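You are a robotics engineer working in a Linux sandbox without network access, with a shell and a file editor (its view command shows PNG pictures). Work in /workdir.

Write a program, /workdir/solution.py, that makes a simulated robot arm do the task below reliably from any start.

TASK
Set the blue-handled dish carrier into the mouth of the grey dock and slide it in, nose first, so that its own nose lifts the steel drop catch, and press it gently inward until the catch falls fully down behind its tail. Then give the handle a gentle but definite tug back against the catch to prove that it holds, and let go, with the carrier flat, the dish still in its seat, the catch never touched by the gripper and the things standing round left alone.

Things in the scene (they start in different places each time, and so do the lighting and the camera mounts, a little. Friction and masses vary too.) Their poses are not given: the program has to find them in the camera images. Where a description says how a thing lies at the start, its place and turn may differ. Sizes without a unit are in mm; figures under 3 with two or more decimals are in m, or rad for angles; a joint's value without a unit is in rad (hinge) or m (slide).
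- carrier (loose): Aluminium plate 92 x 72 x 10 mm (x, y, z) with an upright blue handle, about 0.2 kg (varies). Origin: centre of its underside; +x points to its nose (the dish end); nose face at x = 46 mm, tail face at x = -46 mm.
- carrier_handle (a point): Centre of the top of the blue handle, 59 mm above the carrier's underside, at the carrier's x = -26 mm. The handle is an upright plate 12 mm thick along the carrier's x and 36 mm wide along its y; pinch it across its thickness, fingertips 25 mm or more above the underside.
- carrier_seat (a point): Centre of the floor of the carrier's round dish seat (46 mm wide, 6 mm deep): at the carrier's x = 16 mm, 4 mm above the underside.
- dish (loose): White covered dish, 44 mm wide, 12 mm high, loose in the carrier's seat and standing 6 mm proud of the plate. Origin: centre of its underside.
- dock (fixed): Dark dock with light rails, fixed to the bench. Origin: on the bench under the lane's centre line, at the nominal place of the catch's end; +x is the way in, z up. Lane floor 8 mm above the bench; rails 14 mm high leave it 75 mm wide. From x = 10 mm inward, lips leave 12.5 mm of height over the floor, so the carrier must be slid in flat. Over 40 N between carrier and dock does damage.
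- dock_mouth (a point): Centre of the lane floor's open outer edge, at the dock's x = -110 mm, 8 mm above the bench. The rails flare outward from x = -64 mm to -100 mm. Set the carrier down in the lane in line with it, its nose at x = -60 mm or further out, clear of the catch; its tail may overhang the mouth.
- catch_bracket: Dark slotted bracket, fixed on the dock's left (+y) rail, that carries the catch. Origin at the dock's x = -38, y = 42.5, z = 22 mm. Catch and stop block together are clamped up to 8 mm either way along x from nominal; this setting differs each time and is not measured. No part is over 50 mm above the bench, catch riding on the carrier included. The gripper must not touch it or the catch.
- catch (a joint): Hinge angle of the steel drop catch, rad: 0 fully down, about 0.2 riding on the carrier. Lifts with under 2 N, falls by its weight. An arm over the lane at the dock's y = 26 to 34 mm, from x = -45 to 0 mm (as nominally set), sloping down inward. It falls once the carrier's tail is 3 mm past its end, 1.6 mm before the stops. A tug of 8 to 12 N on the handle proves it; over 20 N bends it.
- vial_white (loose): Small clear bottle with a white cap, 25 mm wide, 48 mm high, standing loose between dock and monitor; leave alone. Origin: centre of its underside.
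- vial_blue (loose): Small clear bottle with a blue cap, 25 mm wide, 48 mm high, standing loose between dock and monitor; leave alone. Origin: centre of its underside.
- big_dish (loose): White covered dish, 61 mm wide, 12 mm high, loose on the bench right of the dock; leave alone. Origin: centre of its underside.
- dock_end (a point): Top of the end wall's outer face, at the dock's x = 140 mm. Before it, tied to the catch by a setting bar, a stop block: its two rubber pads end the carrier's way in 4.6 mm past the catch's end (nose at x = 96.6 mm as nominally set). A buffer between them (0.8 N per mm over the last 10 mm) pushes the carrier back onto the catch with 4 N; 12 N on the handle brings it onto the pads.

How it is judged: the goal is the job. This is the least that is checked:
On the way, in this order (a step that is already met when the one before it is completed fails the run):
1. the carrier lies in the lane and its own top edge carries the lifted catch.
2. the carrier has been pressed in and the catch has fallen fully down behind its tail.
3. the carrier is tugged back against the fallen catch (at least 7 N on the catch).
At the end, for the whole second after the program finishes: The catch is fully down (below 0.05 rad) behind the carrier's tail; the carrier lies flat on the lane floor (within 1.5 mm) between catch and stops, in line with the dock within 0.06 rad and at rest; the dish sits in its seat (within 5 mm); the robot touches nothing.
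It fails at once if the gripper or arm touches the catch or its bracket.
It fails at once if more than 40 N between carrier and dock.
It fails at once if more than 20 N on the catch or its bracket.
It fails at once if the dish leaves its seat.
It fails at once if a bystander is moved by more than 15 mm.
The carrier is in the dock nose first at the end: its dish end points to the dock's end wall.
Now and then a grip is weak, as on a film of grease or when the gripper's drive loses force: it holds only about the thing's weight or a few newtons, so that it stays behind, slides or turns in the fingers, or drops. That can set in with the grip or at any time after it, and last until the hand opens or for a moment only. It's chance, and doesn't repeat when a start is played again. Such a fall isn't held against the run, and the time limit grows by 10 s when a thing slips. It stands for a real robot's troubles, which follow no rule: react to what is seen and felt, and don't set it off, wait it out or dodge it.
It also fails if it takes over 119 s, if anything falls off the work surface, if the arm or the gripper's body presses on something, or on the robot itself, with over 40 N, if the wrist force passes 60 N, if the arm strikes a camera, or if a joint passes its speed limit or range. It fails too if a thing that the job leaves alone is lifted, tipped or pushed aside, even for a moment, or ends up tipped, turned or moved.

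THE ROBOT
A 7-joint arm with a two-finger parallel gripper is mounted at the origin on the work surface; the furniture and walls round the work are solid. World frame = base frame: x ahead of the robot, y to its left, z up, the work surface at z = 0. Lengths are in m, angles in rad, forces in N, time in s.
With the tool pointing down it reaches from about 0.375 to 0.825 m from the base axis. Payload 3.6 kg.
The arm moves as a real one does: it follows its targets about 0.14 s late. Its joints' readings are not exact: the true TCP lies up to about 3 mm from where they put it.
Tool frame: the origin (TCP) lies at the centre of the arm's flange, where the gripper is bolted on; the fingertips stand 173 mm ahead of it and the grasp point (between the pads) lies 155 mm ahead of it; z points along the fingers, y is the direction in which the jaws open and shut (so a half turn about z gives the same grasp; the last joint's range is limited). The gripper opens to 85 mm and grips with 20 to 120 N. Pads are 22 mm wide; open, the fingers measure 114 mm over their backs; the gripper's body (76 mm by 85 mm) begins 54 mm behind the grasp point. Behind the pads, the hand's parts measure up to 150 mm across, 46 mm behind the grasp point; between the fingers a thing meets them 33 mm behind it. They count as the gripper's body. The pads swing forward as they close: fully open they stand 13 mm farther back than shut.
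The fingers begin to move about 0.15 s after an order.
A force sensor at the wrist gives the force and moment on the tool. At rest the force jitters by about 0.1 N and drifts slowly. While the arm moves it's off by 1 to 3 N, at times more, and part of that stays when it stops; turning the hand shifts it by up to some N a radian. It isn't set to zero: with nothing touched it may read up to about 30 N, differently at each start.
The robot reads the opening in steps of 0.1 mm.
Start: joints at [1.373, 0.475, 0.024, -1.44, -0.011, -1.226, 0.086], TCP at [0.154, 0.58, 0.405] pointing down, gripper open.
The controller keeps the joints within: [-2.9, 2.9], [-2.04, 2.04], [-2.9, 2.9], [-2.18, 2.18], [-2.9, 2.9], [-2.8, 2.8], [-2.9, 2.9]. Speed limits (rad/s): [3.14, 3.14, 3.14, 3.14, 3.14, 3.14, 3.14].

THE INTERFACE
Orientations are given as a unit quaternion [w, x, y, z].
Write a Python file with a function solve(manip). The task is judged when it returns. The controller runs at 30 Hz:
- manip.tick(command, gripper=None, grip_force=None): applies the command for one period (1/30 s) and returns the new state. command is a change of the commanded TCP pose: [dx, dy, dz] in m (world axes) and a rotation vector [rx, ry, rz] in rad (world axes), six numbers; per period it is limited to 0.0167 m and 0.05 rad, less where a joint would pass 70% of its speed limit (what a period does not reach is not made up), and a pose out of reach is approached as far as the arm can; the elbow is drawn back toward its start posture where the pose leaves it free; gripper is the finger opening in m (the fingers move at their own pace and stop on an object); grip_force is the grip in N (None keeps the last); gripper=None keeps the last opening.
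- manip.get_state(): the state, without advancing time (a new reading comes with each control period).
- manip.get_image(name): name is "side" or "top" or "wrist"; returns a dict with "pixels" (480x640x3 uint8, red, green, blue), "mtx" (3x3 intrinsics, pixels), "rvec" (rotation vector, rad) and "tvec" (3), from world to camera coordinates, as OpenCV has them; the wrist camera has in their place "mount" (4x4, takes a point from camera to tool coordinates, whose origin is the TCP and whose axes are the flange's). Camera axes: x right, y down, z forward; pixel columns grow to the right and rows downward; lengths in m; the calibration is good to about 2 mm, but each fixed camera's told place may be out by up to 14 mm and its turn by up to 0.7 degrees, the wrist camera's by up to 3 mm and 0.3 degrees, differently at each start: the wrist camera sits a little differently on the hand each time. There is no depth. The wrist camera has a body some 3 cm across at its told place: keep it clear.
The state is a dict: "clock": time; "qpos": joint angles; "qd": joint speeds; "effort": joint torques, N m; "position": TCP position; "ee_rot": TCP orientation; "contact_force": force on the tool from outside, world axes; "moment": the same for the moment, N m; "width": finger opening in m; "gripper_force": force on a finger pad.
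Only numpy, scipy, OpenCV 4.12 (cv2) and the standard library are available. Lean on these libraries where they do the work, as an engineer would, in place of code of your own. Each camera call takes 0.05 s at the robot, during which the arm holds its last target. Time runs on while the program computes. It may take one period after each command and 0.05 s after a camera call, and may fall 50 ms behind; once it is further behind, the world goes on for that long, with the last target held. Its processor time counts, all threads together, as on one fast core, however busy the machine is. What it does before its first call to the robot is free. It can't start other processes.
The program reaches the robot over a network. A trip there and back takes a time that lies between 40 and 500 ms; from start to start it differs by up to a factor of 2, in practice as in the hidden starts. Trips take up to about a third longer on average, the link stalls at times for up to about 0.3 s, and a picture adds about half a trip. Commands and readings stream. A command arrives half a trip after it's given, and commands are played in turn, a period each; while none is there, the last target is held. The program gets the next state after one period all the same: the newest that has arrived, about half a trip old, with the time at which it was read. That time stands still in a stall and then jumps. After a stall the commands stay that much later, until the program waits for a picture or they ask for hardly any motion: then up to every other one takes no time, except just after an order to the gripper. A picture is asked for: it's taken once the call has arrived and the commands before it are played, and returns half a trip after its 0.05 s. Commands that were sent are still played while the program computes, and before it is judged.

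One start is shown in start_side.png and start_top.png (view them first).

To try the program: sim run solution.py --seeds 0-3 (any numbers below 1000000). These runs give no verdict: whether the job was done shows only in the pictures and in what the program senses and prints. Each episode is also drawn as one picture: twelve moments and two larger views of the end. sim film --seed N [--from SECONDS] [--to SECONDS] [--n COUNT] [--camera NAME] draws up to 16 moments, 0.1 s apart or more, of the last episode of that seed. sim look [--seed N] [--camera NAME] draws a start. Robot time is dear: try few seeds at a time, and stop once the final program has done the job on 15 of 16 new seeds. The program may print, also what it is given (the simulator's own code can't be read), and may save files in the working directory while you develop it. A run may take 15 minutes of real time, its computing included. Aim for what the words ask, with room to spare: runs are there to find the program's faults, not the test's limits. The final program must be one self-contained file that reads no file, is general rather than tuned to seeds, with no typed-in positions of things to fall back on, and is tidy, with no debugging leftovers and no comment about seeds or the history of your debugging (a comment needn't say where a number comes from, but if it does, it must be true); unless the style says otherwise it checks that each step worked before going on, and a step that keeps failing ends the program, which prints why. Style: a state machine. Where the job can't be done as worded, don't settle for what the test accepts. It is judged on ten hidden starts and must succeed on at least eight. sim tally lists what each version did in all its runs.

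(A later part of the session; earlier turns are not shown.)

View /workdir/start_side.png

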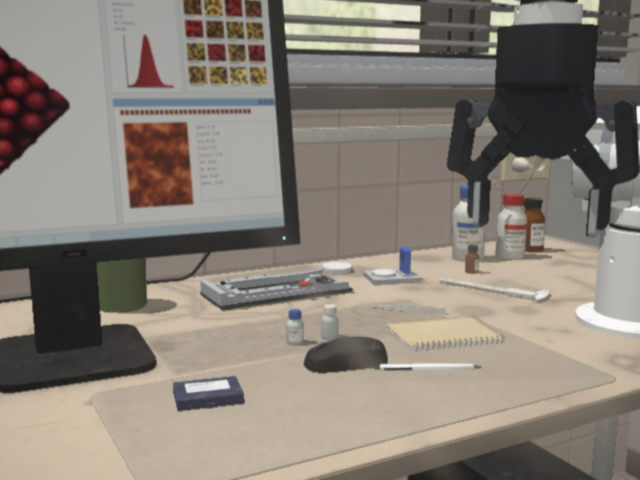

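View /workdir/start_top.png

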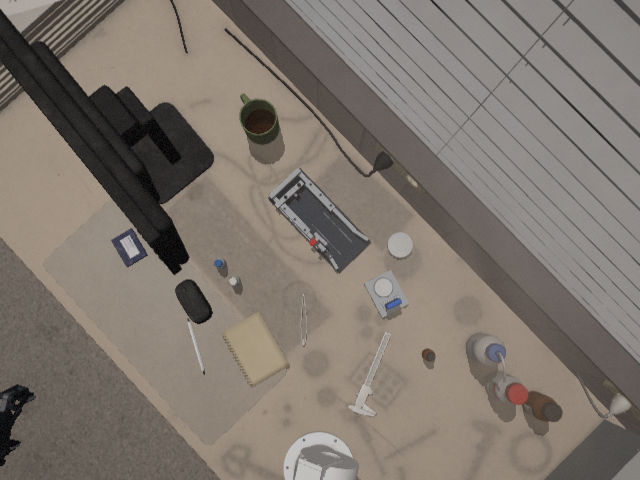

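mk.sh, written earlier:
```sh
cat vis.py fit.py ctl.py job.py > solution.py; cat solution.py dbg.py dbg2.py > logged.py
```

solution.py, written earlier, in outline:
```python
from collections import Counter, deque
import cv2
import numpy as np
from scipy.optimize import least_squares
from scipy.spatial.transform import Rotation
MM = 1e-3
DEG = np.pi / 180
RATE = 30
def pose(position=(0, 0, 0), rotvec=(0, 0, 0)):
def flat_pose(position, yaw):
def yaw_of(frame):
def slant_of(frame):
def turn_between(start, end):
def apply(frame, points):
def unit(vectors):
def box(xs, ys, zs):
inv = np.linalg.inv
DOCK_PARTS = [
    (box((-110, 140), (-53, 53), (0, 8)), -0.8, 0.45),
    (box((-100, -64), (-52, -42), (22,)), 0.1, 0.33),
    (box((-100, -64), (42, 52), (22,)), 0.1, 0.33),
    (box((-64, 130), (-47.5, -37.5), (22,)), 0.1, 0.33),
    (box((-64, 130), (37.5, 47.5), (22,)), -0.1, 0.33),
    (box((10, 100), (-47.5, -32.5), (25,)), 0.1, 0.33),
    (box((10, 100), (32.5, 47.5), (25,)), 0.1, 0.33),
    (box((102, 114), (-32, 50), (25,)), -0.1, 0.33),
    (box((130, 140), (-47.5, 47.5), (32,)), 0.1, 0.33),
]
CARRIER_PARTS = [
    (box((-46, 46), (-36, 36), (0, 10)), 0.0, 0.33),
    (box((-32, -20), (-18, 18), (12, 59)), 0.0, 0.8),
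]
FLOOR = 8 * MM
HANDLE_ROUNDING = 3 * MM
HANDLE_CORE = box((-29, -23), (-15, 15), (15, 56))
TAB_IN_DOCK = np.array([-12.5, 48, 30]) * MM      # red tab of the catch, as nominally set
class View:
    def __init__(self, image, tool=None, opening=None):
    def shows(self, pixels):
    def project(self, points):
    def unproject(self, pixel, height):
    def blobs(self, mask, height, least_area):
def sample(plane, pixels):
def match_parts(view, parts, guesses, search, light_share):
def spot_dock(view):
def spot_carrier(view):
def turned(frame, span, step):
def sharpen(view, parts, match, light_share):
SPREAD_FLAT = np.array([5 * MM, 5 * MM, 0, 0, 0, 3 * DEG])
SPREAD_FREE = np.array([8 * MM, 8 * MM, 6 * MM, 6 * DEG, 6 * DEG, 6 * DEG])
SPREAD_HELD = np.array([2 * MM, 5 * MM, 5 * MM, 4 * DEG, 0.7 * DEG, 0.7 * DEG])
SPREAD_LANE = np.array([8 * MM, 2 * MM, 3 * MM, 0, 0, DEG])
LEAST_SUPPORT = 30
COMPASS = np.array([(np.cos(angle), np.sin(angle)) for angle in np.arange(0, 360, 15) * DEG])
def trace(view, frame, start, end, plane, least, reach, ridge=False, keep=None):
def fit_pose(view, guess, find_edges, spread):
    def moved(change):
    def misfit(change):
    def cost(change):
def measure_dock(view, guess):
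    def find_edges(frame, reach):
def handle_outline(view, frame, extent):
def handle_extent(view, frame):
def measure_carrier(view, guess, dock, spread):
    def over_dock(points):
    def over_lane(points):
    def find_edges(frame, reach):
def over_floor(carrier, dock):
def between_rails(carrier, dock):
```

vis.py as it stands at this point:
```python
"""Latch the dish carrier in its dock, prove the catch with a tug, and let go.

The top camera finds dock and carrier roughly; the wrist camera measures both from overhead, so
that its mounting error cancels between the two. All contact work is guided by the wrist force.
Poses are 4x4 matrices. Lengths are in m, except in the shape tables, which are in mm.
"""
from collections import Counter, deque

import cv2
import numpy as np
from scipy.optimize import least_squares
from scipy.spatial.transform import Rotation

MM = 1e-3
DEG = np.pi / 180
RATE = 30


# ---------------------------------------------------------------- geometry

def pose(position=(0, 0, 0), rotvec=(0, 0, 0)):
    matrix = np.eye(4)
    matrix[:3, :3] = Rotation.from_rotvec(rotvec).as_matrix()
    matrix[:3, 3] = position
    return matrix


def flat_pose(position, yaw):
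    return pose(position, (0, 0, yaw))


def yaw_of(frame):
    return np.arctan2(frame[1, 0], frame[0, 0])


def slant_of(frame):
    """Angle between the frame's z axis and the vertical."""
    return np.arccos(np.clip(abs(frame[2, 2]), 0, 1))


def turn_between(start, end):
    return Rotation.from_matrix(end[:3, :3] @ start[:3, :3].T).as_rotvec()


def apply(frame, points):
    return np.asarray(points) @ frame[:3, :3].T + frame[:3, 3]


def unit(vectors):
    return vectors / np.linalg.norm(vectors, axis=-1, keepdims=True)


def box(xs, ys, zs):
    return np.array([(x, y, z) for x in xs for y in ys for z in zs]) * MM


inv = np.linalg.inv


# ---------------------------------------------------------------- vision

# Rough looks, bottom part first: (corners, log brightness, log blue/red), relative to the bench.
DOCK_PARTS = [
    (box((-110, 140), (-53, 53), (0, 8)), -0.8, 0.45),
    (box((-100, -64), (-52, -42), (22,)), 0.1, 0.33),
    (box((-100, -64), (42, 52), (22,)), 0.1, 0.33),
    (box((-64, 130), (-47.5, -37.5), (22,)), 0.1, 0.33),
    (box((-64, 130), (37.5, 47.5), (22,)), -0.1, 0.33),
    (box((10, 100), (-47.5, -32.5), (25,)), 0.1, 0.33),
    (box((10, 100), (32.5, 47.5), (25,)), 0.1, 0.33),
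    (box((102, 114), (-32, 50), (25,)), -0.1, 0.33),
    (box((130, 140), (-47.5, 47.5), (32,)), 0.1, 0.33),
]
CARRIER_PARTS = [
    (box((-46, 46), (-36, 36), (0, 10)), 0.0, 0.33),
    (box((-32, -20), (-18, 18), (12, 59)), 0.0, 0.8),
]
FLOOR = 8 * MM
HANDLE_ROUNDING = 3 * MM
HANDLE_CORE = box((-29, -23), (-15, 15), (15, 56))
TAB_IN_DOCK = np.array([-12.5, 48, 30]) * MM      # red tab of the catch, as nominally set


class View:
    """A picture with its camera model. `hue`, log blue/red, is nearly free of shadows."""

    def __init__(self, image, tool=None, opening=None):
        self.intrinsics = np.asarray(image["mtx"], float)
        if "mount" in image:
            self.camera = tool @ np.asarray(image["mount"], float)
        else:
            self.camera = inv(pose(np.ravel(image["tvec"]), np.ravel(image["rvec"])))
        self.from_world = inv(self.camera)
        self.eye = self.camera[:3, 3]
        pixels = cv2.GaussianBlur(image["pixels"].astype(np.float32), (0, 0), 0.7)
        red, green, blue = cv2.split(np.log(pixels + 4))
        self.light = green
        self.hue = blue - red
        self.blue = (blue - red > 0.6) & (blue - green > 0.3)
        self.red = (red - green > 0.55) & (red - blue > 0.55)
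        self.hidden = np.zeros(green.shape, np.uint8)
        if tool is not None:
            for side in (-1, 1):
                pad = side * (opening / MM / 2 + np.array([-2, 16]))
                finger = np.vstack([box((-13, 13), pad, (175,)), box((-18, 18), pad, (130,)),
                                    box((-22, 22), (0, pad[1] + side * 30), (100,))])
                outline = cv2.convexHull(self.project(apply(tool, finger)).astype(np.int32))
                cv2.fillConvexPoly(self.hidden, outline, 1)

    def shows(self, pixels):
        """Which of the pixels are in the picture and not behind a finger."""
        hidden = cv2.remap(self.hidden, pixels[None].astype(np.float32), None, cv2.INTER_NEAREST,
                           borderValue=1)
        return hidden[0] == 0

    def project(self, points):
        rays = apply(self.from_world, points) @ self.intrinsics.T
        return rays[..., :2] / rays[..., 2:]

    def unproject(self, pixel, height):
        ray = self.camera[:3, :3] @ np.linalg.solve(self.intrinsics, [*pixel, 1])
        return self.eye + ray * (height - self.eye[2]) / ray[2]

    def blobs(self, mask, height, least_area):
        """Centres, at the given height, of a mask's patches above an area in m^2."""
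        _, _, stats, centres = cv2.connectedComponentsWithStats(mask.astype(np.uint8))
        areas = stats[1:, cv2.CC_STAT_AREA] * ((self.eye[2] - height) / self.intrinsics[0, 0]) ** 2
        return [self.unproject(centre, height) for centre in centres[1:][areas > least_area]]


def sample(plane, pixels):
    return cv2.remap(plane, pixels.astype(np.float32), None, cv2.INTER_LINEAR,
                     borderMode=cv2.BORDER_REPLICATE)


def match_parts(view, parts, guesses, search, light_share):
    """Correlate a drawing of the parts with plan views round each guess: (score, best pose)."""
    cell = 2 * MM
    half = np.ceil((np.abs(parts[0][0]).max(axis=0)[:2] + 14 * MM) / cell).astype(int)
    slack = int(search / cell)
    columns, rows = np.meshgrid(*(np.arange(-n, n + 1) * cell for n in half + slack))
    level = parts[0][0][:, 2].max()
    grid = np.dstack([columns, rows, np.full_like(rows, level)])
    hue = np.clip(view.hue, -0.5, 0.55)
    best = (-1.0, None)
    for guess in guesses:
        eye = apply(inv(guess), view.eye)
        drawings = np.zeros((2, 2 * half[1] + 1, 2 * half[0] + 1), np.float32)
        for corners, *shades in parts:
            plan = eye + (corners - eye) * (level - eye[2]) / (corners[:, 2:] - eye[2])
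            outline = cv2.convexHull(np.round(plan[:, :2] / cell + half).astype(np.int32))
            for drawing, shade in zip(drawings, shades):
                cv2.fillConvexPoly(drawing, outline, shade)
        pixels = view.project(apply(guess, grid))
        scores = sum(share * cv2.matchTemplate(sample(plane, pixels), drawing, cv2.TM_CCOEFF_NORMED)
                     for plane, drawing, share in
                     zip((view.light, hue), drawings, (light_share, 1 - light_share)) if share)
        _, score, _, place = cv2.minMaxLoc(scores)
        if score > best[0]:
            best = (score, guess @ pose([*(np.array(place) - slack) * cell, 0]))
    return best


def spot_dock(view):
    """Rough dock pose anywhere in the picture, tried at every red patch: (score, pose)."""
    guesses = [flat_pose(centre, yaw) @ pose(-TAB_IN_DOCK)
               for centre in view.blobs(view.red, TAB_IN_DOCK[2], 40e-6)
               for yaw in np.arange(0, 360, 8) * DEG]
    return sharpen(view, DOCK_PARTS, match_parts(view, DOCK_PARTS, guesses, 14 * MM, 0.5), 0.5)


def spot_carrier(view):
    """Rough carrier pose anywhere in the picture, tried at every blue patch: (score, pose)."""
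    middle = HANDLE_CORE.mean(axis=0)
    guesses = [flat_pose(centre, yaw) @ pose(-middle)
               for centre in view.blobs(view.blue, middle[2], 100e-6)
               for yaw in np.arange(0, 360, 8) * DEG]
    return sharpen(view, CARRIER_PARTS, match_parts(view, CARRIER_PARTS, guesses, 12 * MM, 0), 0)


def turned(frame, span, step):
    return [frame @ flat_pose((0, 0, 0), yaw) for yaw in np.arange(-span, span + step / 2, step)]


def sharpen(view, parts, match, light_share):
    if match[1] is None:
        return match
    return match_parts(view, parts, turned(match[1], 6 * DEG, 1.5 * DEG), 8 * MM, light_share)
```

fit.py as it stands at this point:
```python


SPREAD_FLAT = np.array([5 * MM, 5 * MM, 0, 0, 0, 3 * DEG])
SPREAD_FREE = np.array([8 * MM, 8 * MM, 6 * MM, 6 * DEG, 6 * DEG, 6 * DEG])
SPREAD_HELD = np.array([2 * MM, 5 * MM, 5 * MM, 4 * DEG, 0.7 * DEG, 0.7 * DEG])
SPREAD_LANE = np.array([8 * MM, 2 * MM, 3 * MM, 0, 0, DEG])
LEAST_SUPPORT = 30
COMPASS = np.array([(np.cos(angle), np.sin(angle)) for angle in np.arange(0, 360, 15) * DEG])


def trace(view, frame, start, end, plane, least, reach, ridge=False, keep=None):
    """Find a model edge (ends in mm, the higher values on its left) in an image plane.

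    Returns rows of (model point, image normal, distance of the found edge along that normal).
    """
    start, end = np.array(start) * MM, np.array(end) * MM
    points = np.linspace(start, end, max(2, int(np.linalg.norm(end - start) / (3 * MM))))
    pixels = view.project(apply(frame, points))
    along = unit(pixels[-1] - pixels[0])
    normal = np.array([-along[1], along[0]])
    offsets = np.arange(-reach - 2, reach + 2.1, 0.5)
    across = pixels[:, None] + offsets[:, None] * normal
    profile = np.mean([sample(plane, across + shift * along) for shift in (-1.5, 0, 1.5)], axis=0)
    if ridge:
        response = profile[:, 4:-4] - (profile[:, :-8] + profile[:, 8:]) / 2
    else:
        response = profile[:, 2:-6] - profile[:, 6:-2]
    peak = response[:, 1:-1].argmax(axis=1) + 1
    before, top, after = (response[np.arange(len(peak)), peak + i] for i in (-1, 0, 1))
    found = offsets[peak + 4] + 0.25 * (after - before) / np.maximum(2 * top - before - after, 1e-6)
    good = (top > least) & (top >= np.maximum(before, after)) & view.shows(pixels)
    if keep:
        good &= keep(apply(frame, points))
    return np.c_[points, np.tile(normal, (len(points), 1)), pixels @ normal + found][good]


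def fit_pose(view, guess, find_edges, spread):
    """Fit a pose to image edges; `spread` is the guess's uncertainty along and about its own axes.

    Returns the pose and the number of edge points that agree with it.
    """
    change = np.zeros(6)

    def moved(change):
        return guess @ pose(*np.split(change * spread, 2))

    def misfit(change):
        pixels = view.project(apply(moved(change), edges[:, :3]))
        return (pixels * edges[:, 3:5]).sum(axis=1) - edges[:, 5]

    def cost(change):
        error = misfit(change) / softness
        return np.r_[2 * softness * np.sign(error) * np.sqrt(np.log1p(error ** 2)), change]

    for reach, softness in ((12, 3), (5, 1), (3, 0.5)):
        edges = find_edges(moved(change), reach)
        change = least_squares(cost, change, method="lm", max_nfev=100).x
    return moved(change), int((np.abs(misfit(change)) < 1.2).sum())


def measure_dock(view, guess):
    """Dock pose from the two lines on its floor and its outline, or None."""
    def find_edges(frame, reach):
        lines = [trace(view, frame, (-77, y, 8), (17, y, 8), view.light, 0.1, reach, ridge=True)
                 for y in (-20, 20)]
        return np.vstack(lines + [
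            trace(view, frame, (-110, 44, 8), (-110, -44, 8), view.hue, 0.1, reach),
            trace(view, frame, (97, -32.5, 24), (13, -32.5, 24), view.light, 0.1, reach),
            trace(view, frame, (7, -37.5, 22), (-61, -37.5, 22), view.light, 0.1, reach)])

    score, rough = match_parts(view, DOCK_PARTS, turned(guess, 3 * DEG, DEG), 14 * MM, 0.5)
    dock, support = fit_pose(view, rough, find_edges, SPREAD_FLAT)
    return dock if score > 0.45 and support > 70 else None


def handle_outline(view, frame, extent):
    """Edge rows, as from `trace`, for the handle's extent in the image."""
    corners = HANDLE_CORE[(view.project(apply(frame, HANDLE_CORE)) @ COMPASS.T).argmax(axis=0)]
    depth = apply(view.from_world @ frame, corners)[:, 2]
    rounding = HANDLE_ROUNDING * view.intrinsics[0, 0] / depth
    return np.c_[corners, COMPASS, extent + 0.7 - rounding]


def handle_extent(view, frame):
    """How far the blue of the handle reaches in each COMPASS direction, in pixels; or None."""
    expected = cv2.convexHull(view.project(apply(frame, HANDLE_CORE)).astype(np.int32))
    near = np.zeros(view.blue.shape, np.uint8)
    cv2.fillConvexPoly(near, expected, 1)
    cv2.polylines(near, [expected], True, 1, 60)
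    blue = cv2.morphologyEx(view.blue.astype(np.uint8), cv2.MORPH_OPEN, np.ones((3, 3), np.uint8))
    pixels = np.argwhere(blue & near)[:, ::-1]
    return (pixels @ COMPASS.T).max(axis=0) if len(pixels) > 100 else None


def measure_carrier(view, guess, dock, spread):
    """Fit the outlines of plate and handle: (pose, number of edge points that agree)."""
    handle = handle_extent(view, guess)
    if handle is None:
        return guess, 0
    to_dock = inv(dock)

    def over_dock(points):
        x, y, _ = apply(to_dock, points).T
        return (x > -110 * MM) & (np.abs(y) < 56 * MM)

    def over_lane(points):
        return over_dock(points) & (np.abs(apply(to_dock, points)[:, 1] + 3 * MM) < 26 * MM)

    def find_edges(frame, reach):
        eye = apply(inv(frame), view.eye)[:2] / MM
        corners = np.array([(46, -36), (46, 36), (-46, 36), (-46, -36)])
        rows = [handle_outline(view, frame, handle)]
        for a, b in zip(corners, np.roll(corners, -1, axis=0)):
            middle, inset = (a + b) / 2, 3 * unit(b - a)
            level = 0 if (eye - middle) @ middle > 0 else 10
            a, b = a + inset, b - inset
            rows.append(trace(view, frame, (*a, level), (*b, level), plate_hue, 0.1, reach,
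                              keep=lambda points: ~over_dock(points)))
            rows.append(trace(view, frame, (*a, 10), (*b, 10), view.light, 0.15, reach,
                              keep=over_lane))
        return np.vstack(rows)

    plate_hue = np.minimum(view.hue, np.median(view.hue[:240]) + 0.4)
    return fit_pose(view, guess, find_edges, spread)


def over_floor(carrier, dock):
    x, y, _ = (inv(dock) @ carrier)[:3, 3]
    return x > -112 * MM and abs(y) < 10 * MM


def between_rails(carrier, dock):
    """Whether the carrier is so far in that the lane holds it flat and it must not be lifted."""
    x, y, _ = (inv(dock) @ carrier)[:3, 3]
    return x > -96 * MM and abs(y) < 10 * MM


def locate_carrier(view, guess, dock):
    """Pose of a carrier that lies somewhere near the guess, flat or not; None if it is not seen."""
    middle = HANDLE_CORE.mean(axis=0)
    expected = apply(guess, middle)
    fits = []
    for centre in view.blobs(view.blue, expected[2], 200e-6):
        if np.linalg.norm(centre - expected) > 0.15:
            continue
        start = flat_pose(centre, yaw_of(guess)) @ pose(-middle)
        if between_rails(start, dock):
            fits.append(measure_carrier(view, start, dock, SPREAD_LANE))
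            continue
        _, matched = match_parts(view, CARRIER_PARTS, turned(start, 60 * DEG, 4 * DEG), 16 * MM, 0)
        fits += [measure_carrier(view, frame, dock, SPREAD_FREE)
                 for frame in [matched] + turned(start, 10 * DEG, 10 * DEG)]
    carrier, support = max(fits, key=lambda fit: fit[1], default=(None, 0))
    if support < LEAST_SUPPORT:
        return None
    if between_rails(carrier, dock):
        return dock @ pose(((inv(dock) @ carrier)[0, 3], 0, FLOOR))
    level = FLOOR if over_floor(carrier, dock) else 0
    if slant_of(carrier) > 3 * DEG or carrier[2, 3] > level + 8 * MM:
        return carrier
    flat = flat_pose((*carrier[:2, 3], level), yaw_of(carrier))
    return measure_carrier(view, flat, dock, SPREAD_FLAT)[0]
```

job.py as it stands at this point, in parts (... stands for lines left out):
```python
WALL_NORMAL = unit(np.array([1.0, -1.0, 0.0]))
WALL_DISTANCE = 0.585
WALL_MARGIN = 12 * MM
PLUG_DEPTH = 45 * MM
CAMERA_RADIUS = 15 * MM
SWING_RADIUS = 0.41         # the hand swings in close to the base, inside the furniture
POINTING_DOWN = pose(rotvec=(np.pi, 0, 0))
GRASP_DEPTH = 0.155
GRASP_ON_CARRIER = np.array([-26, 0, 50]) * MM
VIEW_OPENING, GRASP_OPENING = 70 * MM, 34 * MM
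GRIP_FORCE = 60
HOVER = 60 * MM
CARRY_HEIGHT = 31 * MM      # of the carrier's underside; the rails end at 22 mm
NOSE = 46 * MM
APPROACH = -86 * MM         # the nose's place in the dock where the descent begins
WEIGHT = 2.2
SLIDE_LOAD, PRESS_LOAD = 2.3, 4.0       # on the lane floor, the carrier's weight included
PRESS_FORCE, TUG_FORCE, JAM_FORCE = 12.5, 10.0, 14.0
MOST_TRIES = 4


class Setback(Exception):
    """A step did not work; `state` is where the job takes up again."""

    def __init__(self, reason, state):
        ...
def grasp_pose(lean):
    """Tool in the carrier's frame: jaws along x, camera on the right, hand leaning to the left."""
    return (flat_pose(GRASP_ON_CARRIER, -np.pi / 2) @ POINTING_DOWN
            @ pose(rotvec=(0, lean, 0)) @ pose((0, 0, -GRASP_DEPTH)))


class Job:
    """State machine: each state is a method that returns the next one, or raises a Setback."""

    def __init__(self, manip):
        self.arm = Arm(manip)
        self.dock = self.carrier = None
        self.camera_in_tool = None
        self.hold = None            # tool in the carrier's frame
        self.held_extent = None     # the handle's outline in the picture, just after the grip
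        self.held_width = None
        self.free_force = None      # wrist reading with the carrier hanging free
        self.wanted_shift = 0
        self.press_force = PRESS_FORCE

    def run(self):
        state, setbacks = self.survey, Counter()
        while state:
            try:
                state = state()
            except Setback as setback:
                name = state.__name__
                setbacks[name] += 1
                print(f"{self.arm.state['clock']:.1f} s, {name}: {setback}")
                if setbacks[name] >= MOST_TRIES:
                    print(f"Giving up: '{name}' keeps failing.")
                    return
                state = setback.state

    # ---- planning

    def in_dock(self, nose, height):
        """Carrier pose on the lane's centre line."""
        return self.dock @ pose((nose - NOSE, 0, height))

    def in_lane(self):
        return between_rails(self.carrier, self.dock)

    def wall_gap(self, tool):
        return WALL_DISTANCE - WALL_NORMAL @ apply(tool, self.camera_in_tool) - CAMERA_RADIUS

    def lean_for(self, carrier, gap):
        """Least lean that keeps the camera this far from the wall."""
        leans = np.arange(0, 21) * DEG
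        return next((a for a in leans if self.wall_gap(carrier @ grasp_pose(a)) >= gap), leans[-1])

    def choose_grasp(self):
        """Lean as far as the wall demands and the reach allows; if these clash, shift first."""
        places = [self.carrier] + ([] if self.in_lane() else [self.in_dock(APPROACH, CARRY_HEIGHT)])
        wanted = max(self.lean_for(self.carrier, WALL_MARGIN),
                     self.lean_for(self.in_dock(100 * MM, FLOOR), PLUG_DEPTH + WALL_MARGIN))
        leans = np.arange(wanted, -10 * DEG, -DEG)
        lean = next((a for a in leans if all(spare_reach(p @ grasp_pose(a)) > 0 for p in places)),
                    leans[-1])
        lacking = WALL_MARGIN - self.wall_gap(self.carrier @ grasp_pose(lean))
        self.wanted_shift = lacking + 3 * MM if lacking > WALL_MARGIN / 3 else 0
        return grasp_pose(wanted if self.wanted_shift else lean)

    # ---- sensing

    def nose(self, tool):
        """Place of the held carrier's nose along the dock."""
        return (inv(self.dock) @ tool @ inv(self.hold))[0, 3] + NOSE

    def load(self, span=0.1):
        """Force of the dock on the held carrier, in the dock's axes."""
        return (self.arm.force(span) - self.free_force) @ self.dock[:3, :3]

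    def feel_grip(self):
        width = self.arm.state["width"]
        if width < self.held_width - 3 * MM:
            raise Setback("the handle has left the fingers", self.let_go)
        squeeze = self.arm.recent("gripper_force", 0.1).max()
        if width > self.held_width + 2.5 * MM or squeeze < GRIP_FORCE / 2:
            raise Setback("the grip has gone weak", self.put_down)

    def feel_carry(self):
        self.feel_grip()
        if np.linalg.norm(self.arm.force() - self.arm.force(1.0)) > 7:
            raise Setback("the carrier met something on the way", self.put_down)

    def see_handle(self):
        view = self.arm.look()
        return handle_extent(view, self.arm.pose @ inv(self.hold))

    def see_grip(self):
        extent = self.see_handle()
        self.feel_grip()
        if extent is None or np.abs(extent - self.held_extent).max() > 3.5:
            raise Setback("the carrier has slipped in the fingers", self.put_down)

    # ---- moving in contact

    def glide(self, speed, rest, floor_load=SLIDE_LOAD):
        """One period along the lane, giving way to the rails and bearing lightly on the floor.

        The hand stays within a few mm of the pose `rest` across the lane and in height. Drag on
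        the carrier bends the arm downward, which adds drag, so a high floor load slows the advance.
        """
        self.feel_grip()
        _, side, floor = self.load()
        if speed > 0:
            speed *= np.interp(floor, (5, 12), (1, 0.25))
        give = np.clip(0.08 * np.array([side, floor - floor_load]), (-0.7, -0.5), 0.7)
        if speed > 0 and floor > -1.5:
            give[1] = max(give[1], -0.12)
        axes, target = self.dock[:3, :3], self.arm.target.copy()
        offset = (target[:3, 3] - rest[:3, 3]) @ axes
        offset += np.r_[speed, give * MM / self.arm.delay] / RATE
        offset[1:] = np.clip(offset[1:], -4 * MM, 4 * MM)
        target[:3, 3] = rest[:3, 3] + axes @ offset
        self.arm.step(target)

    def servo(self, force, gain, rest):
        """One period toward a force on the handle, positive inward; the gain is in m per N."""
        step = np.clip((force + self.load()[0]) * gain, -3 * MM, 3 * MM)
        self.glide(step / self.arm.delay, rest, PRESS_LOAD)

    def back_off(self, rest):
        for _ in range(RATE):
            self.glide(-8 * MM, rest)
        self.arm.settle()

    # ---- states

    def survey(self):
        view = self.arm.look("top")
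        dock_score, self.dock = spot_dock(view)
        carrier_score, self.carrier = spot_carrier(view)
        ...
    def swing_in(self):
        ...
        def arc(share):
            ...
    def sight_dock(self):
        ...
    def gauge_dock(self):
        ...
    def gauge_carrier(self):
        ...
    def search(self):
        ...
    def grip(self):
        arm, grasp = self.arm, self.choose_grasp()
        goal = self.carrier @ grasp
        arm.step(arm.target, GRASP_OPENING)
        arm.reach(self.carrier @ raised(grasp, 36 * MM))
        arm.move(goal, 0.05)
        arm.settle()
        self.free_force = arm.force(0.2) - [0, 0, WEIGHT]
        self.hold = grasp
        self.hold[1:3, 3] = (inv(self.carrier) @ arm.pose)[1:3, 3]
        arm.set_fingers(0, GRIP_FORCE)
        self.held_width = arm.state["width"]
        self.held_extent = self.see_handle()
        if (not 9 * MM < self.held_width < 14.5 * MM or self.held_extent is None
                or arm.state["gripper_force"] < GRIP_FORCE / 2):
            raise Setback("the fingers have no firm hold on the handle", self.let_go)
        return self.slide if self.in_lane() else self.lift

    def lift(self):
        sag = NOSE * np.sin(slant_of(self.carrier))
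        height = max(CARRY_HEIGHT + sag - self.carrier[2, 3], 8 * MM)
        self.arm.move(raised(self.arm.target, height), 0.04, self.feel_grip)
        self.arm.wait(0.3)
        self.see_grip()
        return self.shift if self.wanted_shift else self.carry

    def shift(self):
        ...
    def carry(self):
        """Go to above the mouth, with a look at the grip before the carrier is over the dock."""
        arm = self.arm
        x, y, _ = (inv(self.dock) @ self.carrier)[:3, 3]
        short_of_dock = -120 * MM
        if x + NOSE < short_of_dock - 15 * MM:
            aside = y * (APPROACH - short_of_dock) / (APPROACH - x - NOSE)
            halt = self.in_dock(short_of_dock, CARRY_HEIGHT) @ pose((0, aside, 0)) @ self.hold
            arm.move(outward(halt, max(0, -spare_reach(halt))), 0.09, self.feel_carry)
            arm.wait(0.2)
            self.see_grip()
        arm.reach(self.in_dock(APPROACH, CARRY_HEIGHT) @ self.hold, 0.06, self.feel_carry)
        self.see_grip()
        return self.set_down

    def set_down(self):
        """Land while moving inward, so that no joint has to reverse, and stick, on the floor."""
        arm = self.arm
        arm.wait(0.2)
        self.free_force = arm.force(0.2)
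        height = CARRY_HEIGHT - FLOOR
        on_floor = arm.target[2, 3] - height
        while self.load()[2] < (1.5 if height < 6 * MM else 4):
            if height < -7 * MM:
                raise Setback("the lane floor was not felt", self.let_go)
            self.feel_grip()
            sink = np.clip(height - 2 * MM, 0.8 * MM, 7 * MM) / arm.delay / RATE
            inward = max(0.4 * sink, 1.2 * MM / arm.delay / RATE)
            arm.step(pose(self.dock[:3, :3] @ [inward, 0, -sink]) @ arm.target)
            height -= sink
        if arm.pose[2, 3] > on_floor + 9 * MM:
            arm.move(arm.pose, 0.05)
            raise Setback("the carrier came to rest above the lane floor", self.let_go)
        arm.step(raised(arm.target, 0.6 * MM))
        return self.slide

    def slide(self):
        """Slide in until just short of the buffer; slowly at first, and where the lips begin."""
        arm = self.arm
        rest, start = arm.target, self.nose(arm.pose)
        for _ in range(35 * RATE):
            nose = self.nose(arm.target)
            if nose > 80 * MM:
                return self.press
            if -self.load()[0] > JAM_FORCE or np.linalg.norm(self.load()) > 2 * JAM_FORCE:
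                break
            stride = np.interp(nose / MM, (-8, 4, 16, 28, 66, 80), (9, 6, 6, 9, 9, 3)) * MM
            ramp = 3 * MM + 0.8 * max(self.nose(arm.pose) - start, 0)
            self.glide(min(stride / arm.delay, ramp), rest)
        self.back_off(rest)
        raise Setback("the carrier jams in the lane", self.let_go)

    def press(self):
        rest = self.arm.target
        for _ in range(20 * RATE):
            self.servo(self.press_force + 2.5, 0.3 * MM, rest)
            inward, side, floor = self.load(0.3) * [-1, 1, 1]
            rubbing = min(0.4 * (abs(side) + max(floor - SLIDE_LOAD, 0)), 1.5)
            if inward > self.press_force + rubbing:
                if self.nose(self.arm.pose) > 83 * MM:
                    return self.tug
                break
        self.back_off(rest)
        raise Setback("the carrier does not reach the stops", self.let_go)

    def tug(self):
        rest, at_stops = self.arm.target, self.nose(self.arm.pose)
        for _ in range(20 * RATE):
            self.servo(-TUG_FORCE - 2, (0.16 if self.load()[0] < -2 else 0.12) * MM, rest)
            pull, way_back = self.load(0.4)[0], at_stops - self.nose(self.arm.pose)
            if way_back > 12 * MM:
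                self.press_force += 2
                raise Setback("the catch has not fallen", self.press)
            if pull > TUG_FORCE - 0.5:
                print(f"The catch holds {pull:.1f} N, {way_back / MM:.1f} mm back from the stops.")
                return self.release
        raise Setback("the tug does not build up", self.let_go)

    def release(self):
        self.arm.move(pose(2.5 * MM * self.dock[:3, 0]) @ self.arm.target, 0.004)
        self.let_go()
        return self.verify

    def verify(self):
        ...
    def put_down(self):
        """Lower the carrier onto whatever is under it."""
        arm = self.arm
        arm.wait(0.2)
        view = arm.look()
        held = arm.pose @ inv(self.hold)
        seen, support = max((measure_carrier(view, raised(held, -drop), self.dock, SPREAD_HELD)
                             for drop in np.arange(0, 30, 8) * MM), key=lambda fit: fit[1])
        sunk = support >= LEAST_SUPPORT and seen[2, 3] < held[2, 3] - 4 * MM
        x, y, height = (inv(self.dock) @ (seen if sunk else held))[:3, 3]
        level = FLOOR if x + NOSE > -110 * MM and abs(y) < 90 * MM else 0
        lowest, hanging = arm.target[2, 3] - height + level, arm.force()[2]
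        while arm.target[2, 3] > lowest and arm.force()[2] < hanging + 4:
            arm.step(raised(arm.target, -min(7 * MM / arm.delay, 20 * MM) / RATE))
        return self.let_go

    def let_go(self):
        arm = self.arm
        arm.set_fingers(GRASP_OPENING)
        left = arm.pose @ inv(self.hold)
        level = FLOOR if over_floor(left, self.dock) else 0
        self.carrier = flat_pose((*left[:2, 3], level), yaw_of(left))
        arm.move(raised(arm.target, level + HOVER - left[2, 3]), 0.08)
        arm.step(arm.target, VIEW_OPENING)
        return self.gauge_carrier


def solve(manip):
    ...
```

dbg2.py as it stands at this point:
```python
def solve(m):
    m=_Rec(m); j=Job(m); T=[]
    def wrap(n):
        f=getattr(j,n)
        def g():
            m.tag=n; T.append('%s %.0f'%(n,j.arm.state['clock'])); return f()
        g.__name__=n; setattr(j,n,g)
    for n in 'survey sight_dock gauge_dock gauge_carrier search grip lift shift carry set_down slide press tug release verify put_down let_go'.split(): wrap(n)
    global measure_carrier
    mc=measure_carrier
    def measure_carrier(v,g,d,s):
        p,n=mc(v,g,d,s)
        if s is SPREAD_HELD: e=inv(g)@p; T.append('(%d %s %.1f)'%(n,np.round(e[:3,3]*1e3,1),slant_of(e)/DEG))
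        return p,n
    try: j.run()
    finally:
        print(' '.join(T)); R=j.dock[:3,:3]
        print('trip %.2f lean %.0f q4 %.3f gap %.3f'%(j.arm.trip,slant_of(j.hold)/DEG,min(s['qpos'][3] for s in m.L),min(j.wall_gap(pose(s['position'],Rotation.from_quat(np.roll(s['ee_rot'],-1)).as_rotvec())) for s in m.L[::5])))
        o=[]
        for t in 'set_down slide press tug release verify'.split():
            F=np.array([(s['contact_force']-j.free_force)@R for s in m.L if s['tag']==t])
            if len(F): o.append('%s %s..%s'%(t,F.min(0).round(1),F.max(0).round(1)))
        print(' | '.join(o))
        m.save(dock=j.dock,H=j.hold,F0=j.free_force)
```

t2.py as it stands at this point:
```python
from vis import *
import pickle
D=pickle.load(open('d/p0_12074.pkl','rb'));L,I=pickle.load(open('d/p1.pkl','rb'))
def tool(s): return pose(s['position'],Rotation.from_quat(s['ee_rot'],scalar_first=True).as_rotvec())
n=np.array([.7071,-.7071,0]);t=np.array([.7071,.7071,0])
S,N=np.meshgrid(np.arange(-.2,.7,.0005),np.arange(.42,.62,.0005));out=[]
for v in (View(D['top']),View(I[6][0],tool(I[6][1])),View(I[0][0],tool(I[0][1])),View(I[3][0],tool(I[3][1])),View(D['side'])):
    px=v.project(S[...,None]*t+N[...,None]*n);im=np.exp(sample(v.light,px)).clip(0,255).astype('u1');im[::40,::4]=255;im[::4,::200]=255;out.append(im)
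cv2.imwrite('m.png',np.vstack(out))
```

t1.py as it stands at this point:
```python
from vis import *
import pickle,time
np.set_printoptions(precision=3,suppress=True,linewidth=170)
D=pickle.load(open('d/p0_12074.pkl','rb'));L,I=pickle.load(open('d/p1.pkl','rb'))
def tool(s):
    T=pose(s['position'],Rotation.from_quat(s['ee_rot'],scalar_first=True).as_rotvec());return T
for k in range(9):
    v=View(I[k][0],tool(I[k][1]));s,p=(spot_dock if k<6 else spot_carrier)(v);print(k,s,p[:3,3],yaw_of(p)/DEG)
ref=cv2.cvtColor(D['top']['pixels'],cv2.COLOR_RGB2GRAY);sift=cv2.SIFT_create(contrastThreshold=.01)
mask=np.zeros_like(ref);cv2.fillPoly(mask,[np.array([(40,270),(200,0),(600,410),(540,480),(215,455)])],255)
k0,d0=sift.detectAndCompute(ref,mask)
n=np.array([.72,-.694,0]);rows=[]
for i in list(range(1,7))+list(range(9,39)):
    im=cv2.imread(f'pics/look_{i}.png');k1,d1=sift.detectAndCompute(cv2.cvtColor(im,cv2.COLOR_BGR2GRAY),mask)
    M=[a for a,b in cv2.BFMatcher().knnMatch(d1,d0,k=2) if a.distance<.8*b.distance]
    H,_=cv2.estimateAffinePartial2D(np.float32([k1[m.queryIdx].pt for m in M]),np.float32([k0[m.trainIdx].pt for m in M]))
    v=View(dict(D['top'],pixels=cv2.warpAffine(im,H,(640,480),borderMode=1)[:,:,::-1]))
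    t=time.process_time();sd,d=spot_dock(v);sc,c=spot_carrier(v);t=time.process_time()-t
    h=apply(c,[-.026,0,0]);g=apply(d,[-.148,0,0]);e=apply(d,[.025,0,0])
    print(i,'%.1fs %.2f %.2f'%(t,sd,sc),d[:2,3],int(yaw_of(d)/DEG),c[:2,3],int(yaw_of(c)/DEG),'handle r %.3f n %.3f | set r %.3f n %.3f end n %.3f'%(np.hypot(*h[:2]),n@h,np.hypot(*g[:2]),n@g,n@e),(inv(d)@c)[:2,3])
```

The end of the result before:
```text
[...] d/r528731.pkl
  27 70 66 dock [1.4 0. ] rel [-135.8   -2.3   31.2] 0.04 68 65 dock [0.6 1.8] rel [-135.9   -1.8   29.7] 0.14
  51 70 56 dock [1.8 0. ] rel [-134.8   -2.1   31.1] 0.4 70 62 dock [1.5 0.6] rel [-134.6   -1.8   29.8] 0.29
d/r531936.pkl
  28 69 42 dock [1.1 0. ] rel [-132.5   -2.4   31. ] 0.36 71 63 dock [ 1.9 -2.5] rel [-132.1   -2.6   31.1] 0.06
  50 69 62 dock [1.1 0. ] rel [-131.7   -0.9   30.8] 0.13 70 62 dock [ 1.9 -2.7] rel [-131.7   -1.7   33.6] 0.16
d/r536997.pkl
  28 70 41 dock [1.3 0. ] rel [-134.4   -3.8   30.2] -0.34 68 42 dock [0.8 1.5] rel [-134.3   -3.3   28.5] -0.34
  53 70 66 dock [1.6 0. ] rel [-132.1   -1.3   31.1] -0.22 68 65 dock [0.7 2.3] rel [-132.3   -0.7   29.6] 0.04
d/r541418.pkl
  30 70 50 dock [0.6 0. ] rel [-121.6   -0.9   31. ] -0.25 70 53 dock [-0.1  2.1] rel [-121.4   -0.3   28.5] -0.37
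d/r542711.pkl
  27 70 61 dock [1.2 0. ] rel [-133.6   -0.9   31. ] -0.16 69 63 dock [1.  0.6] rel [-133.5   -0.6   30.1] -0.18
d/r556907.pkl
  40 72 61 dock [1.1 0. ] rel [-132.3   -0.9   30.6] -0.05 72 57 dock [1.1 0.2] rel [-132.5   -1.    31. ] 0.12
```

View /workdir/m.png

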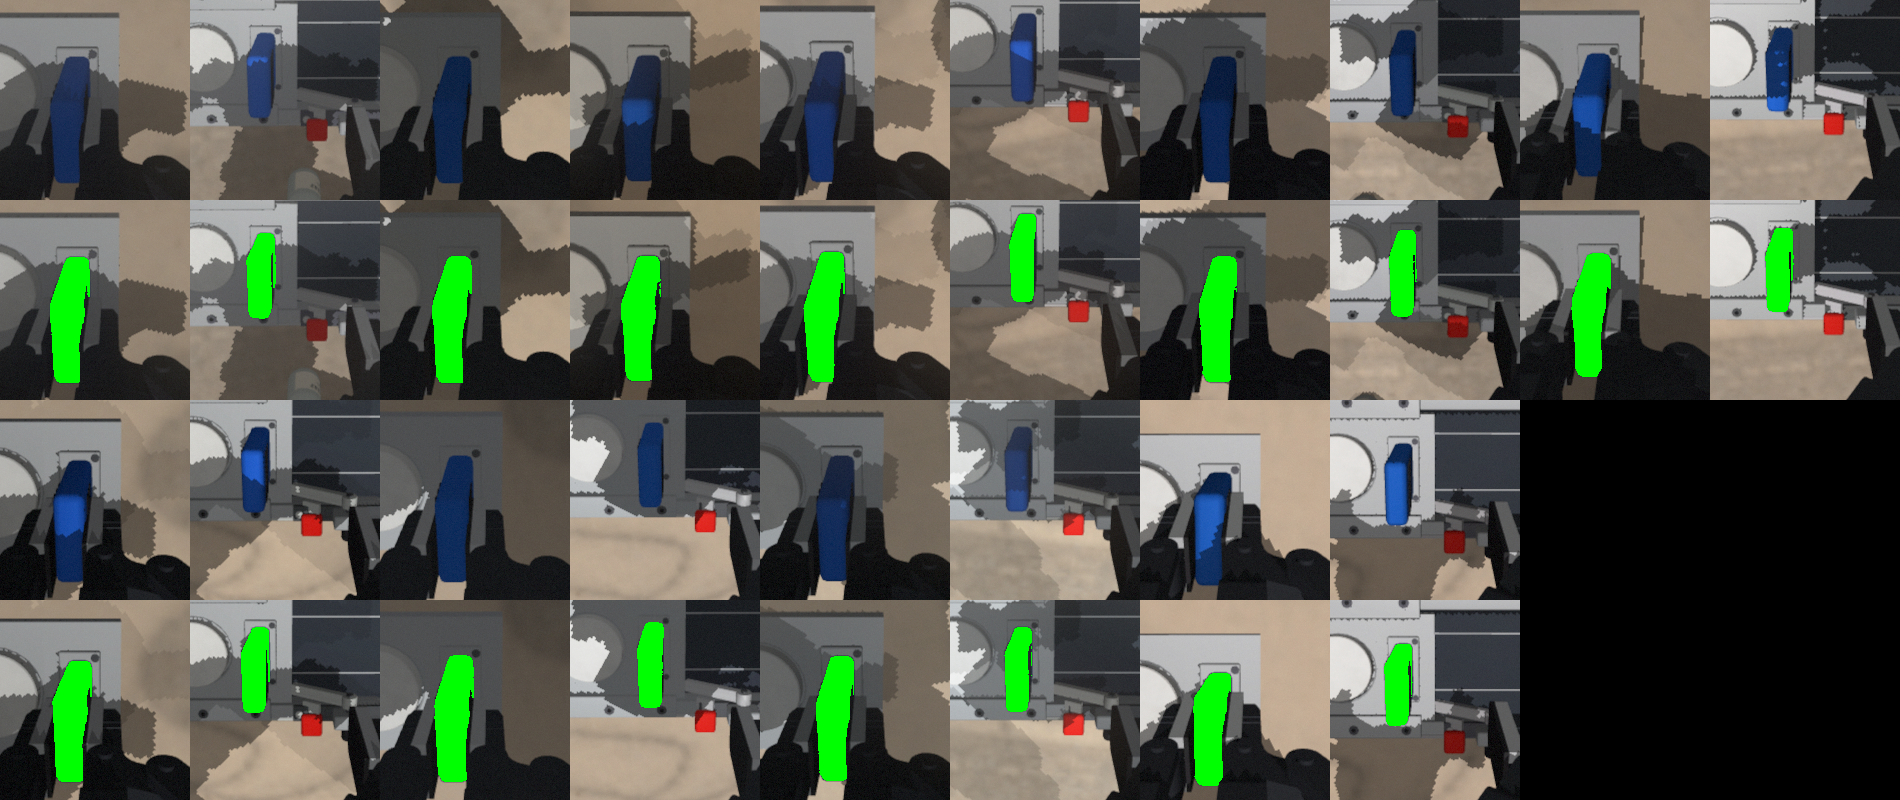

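```bash
cd /workdir; python3 - <<'E'
def sub(s,a,b,new):
    i=s.index(a); j=s.index(b,i) if b else len(s); return s[:i]+new+s[j:]
s=open('vis.py').read()
s=s.replace('''        self.blue = (blue - red > 0.6) & (blue - green > 0.3)
''','''        bench_tint = np.percentile((blue - green)[::4, ::4], 25)
        self.blue = ((blue - green > bench_tint + 0.39) & (blue - red > 0.28)
                     & (pixels[..., 2] - pixels[..., 1] > 11))
''').replace("FLOOR = 8 * MM\n","FLOOR = 8 * MM\nMOUTH = -110 * MM\nNOSE = 46 * MM\n")
open('vis.py','w').write(s)

s=open('fit.py').read().replace("x > -110 * MM","x > MOUTH").replace("x > -112 * MM","x > MOUTH - 2 * MM")
s=sub(s,"def measure_dock","def handle_outline",'''def lane_edges(view, dock, reach, begin=-77):
    """The two lines on the lane floor, the right rail and its lip, from x = `begin` mm inward."""
    lines = [trace(view, dock, (begin, y, 8), (17, y, 8), view.light, 0.1, reach, ridge=True)
             for y in (-20, 20)]
    rail = trace(view, dock, (7, -37.5, 22), (max(begin, -61), -37.5, 22), view.light, 0.1, reach)
    lip = trace(view, dock, (97, -32.5, 24), (13, -32.5, 24), view.light, 0.1, reach)
    return np.vstack(lines + [rail, lip])


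def measure_dock(view, guess):
    """Dock pose from its lane and its mouth, or None."""
    def find_edges(frame, reach):
        mouth = trace(view, frame, (-110, 44, 8), (-110, -44, 8), view.hue, 0.1, reach)
        return np.vstack([lane_edges(view, frame, reach), mouth])

    score, rough = match_parts(view, DOCK_PARTS, turned(guess, 3 * DEG, DEG), 14 * MM, 0.5)
    dock, support = fit_pose(view, rough, find_edges, SPREAD_FLAT)
    return dock if score > 0.45 and support > 70 else None


''')
s=s.replace('''    pixels = np.argwhere(blue & near)[:, ::-1]
    return (pixels @ COMPASS.T).max(axis=0) if len(pixels) > 100 else None
''','''    outlines, _ = cv2.findContours(blue & near, cv2.RETR_EXTERNAL, cv2.CHAIN_APPROX_SIMPLE)
    outline = max(outlines, key=cv2.contourArea, default=None)
    if outline is None or cv2.contourArea(outline) < 100:
        return None
    return (outline[:, 0] @ COMPASS.T).max(axis=0)
''')
s=s.replace('''def over_floor(''','''def measure_offset(view, carrier, dock):
    """How far the held carrier is left of the lane's centre, both seen in one picture; or None."""
    begin = (inv(dock) @ carrier)[0, 3] / MM + 64
    if begin > -15:
        return None
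    lane, lane_support = fit_pose(view, dock, lambda at, reach: lane_edges(view, at, reach, begin),
                                  [0, 3 * MM, 3 * MM, 0, 0, 0.1 * DEG])
    seen, support = measure_carrier(view, carrier, dock, [3 * MM, 5 * MM, 3 * MM, 0, 0, 0.3 * DEG])
    offset = (inv(lane) @ seen)[1, 3]
    return offset if min(support, lane_support) >= LEAST_SUPPORT and abs(offset) < 8 * MM else None


def over_floor(''')
s=s.replace('''        return carrier
    flat =''','''        return grounded(view, carrier, dock)
    flat =''').replace('''def locate_carrier(''','''def grounded(view, carrier, dock):
    """Slide a slanting carrier along the line of sight until its lowest corner has support."""
    corners = apply(inv(dock) @ carrier, box((-46, 46), (-36, 36), (0,)))
    x, y, height = corners[corners[:, 2].argmin()]
    error = height - (FLOOR if x > MOUTH and abs(y) < 53 * MM else 0)
    sight = view.eye - carrier[:3, 3]
    return pose(-error * sight / sight[2]) @ carrier if abs(error) < 6 * MM else carrier


def locate_carrier(''')
open('fit.py','w').write(s)

s=open('job.py').read().replace("NOSE = 46 * MM\n","").replace("x + NOSE > -110 * MM","x + NOSE > MOUTH").replace("short_of_dock = -120 * MM","short_of_dock = MOUTH - 10 * MM")
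s=s.replace('''        if extent is None or np.abs(extent - self.held_extent).max() > 3.5:''','''        along_pads = np.abs(COMPASS[:, 1]) > 0.9
        if extent is None or np.abs(extent - self.held_extent)[along_pads].max() > 3.5:''')
s=sub(s,"    def glide","    def servo",'''    def glide(self, speed, rest, floor_load=SLIDE_LOAD):
        """One period along the lane, giving way to the rails and bearing lightly on the floor.

        The hand stays within a few mm of the pose `rest` across the lane and in height. The arm
        bends down under a push and up under a pull: so a high floor load slows the way in, and
        the way out is aimed downward.
        """
        self.feel_grip()
        arm = self.arm
        _, side, floor = self.load()
        sideways, upward = np.clip(0.08 * np.array([side, floor - floor_load]), -0.8, 0.8) * MM
        if speed > 0:
            speed *= np.interp(floor, (5, 12), (1, 0.25))
            upward = max(upward, -0.12 * MM) if floor > -1.5 else upward
        elif floor < 8:
            upward += 0.25 * speed * arm.delay
        if (arm.pose @ inv(self.hold))[2, 3] < FLOOR - 4 * MM:
            upward = max(upward, 0)
        axes, target = self.dock[:3, :3], arm.target.copy()
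        offset = (target[:3, 3] - rest[:3, 3]) @ axes
        offset += np.array([speed, sideways / arm.delay, upward / arm.delay]) / RATE
        offset[1:] = np.clip(offset[1:], -7 * MM, 4 * MM)
        target[:3, 3] = rest[:3, 3] + axes @ offset
        arm.step(target)

''')
s=sub(s,"    def back_off","    # ---- states",'''    def back_off(self):
        """Take the strain off at once and draw back a little."""
        target = self.arm.target.copy()
        target[:3, 3] = self.arm.pose[:3, 3]
        self.arm.move(target, 0.2)
        self.arm.move(self.nudged(target, -9 * MM, 0, 0), 0.015)
        self.arm.settle()

''')
s=s.replace('''    def in_lane(self):''','''    def nudged(self, frame, inward, left, up):
        return pose(self.dock[:3, :3] @ [inward, left, up]) @ frame

    def in_lane(self):''')
s=s.replace("pose(2.5 * MM * self.dock[:3, 0]) @ self.arm.target","self.nudged(self.arm.target, 3 * MM, 0, 0.7 * MM)")
s=s.replace('''    def see_handle(self):
        view = self.arm.look()
        return handle_extent(view, self.arm.pose @ inv(self.hold))

    def see_grip(self):
        extent = self.see_handle()
''','''    def see_grip(self, view):
        extent = handle_extent(view, self.held())
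''').replace("self.see_grip()","self.see_grip(self.arm.look())").replace("self.see_handle()","handle_extent(arm.look(), self.held())")
s=s.replace("(arm.pose @ inv(self.hold))","self.held()").replace("= arm.pose @ inv(self.hold)","= self.held()")
s=s.replace('''    def nose(self, tool):''','''    def held(self):
        """Pose of the carrier in the hand."""
        return self.arm.pose @ inv(self.hold)

    def nose(self, tool):''')
s=s.replace('''        self.see_grip(self.arm.look())
        return self.set_down
''','''        return self.line_up

    def line_up(self):
        """Centre the carrier over the lane by sight, which takes out the play in the joints."""
        for _ in range(3):
            self.arm.wait(0.4)
            view = self.arm.look()
            self.see_grip(view)
            offset = measure_offset(view, self.held(), self.dock)
            if offset is None:
                raise Setback("carrier and lane cannot be made out together", self.set_down)
            self.arm.move(self.nudged(self.arm.target, 0, -offset, 0), 0.02)
            if abs(offset) < 0.8 * MM:
                break
        return self.set_down
''')
s=sub(s,"            sink = np.clip(height","        if arm.pose[2, 3] > on_floor",'''            sink = np.clip(height - 0.8 * MM, 0.35 * MM, 7 * MM) / arm.delay / RATE
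            inward = max(0.4 * sink, 1.2 * MM / arm.delay / RATE)
            arm.step(self.nudged(arm.target, inward, 0, -sink))
            height -= sink
''').replace("arm.step(raised(arm.target, 0.6 * MM))","arm.move(raised(arm.target, max(arm.pose[2, 3] - arm.target[2, 3] - read_above, 0)), 1)")
s=s.replace("arm.move(raised(arm.target, max(arm.pose[2, 3] - arm.target[2, 3] - read_above, 0)), 1)","arm.step(raised(arm.target, 0.8 * sum(sinks)))")
s=s.replace("        on_floor = arm.target[2, 3] - height\n","        on_floor = arm.target[2, 3] - height\n        sinks = deque(maxlen=round(arm.delay * RATE))       # sent, but not yet felt\n").replace("            height -= sink\n","            sinks.append(sink)\n            height -= sink\n")
s=s.replace("if height < -7 * MM:","if height < -5 * MM:").replace("(1.5 if height < 6 * MM else 4)","(1.3 if height < 6 * MM else 4)")
s=s.replace("np.interp(nose / MM, (-8, 4, 16, 28, 66, 80), (9, 6, 6, 9, 9, 3)) * MM","np.interp(nose / MM, *SLIDE_STRIDES) * MM")
s=s.replace("MOST_TRIES = 4","""# Against the nose's place in the dock, how far the hand may run on before it feels a jam, in mm.
SLIDE_STRIDES = (-57, -45, -8, 4, 16, 28, 66, 80), (3.5, 9, 9, 5.5, 5.5, 9, 9, 3)
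MOST_TRIES = 4""").replace("slowly at first, and where the lips begin","slowly where the flare ends and the lips begin")
s=s.replace('''        self.back_off(rest)
        raise Setback("the carrier jams in the lane", self.let_go)
''','''        raise Setback("the carrier jams in the lane", self.free_up)

    def free_up(self):
        self.back_off()
        view = self.arm.look()
        self.see_grip(view)
        offset = measure_offset(view, self.held(), self.dock)
        if offset is not None:
            self.arm.move(self.nudged(self.arm.target, 0, -offset, 0), 0.01)
        return self.slide
''').replace("self.back_off(rest)","self.back_off()").replace("12.5, 10.0, 14.0","12.5, 10.0, 11.0").replace("else 0.12) * MM","else 0.14) * MM").replace("(0.16 if self.load()[0] < -2 else 0.14) * MM","0.14 * MM")
open('job.py','w').write(s)
s=open('dbg2.py').read().replace("carry set_down slide press tug release verify put","carry line_up free_up set_down slide press tug release verify put")
s=s.replace("    try: j.run()","""    global measure_offset
    mo=measure_offset
    def measure_offset(*a):
        o=mo(*a); T.append('<%s>'%(o and round(o*1e3,1))); return o
    try: j.run()""")
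open('dbg2.py','w').write(s)
E
sh mk.sh; cat > t8.py <<'E'
from solution import *
import pickle,glob,time
np.set_printoptions(precision=1,suppress=True,linewidth=170)
def tool(s): return pose(s['position'],Rotation.from_quat(s['ee_rot'],scalar_first=True).as_rotvec())
for f in sorted(glob.glob('d/r*.pkl')):
    D=pickle.load(open(f,'rb'));d=D['dock'];H=D['H'];o=[]
    for im,s,t in D['I'][3:]:
        if 'mount' not in im: continue
        g=tool(s)@inv(H);v=View(im,tool(s),s['width'])
        if t=='grip': e0=handle_extent(v,g);F=np.log(im['pixels']+4.);o.append('tint %.2f'%np.percentile(cv2.blur(F[...,2]-F[...,1],(3,3)),25))
        elif t in('lift','carry'):
            o.append('%.1f'%np.abs(handle_extent(v,g)-e0)[abs(COMPASS[:,1])>.9].max())
            if t=='carry' and (inv(d)@g)[0,3]>-.14:o.append('<%.1f>'%(1e3*measure_offset(v,g,d)))
        elif t in('verify','gauge_carrier'):
            h=apply(tool(s),[0,0,.155]);g=flat_pose((*h[:2],0),yaw_of(g))@pose((.026,0,0));g[2,3]=FLOOR*over_floor(g,d)
            o.append((inv(d)@locate_carrier(v,g,d))[:3,3]*1e3)
    print(f,*o)
T=pickle.load(open('d/p0_12074.pkl','rb'))['top'];o=[]
for i in list(range(1,7))+list(range(9,39)):
    v=View(dict(T,pixels=cv2.imread(f'pics/look_{i}.png')[:,:,::-1]));t=time.time();o.append('%.2f/%.1fs'%(spot_carrier(v)[0],time.time()-t))
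print(*o)
E
python3 t8.py
```

```text
d/r503153.pkl [-206.6 -105.4   -0. ] tint -0.14 0.5 0.3 0.3 <-2.3> [-110.7    0.8    8. ] tint -0.14 0.3 1.0 <-0.8> [42.2  0.   8. ]
d/r518233.pkl tint -0.15 0.0 0.3 <-0.8> 0.3 <-0.4>
d/r523332.pkl [-232.8 -173.1   -0. ] tint -0.19 0.3 [-232.3 -173.4   -0. ] tint -0.19 1.0 [-232.1 -173.5   -0. ] tint -0.19 [-231.9 -173.4   -0. ] tint -0.19 1.0 [-231.7 -173.5   -0. ] tint -0.19 1.0
d/r523821.pkl [-268.3 -179.9   -0. ] tint -0.15 1.0 1.0 1.0 <-0.2> [45.2  0.   8. ]
d/r528731.pkl [-332.8  -98.6   -0. ] tint -0.14 0.5 0.5 0.3 <-1.8> [-110.5   -0.4    8. ] tint -0.13 1.0 1.0 <-1.8> [42.1  0.   8. ]
d/r531936.pkl [-203.2  -20.    -0. ] tint -0.14 0.3 1.0 1.0 <-2.6> [-124.8   -0.2    6.5] tint -0.14 0.3 0.3 <-1.7> [45.8  0.   8. ]
d/r536997.pkl [-301.   -55.7   -0. ] tint -0.14 0.5 0.2 0.3 <-3.4> [-109.7    0.2    8. ] tint -0.14 0.3 0.3 <-0.7> [40.3 -0.   8. ]
d/r541418.pkl [-274.9 -126.2   -0. ] tint -0.13 1.0 1.5 2.2 <-0.3> [49.  0.  8.]
d/r542711.pkl [-307.2  -95.8   -0. ] tint -0.13 0.4 0.3 0.3 <-0.6> [49.5  0.   8. ] [49.4  0.   8. ] tint -0.12 [49.5  0.   8. ]
d/r556907.pkl [-176.1 -121.7   -0. ] tint -0.14 0.3 [-179.3 -107.2   -0. ] tint -0.14 1.0 0.3 <-0.9> [45.8  0.   8. ]
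0.92/0.1s 0.92/0.1s 0.92/0.1s 0.91/0.1s 0.94/0.1s 0.93/0.1s 0.90/0.1s 0.94/0.1s 0.92/0.1s 0.93/0.1s 0.90/0.1s 0.93/0.1s 0.92/0.1s 0.91/0.1s 0.92/0.1s 0.90/0.1s 0.93/0.1s 0.89/0.1s 0.91/0.1s 0.92/0.1s 0.87/0.1s 0.92/0.1s 0.92/0.1s 0.93/0.1s 0.91/0.1s 0.91/0.1s 0.90/0.1s 0.92/0.1s 0.92/0.1s 0.92/0.1s 0.93/0.1s 0.92/0.1s 0.92/0.1s 0.93/0.1s 0.90/0.1s 0.89/0.1s
```

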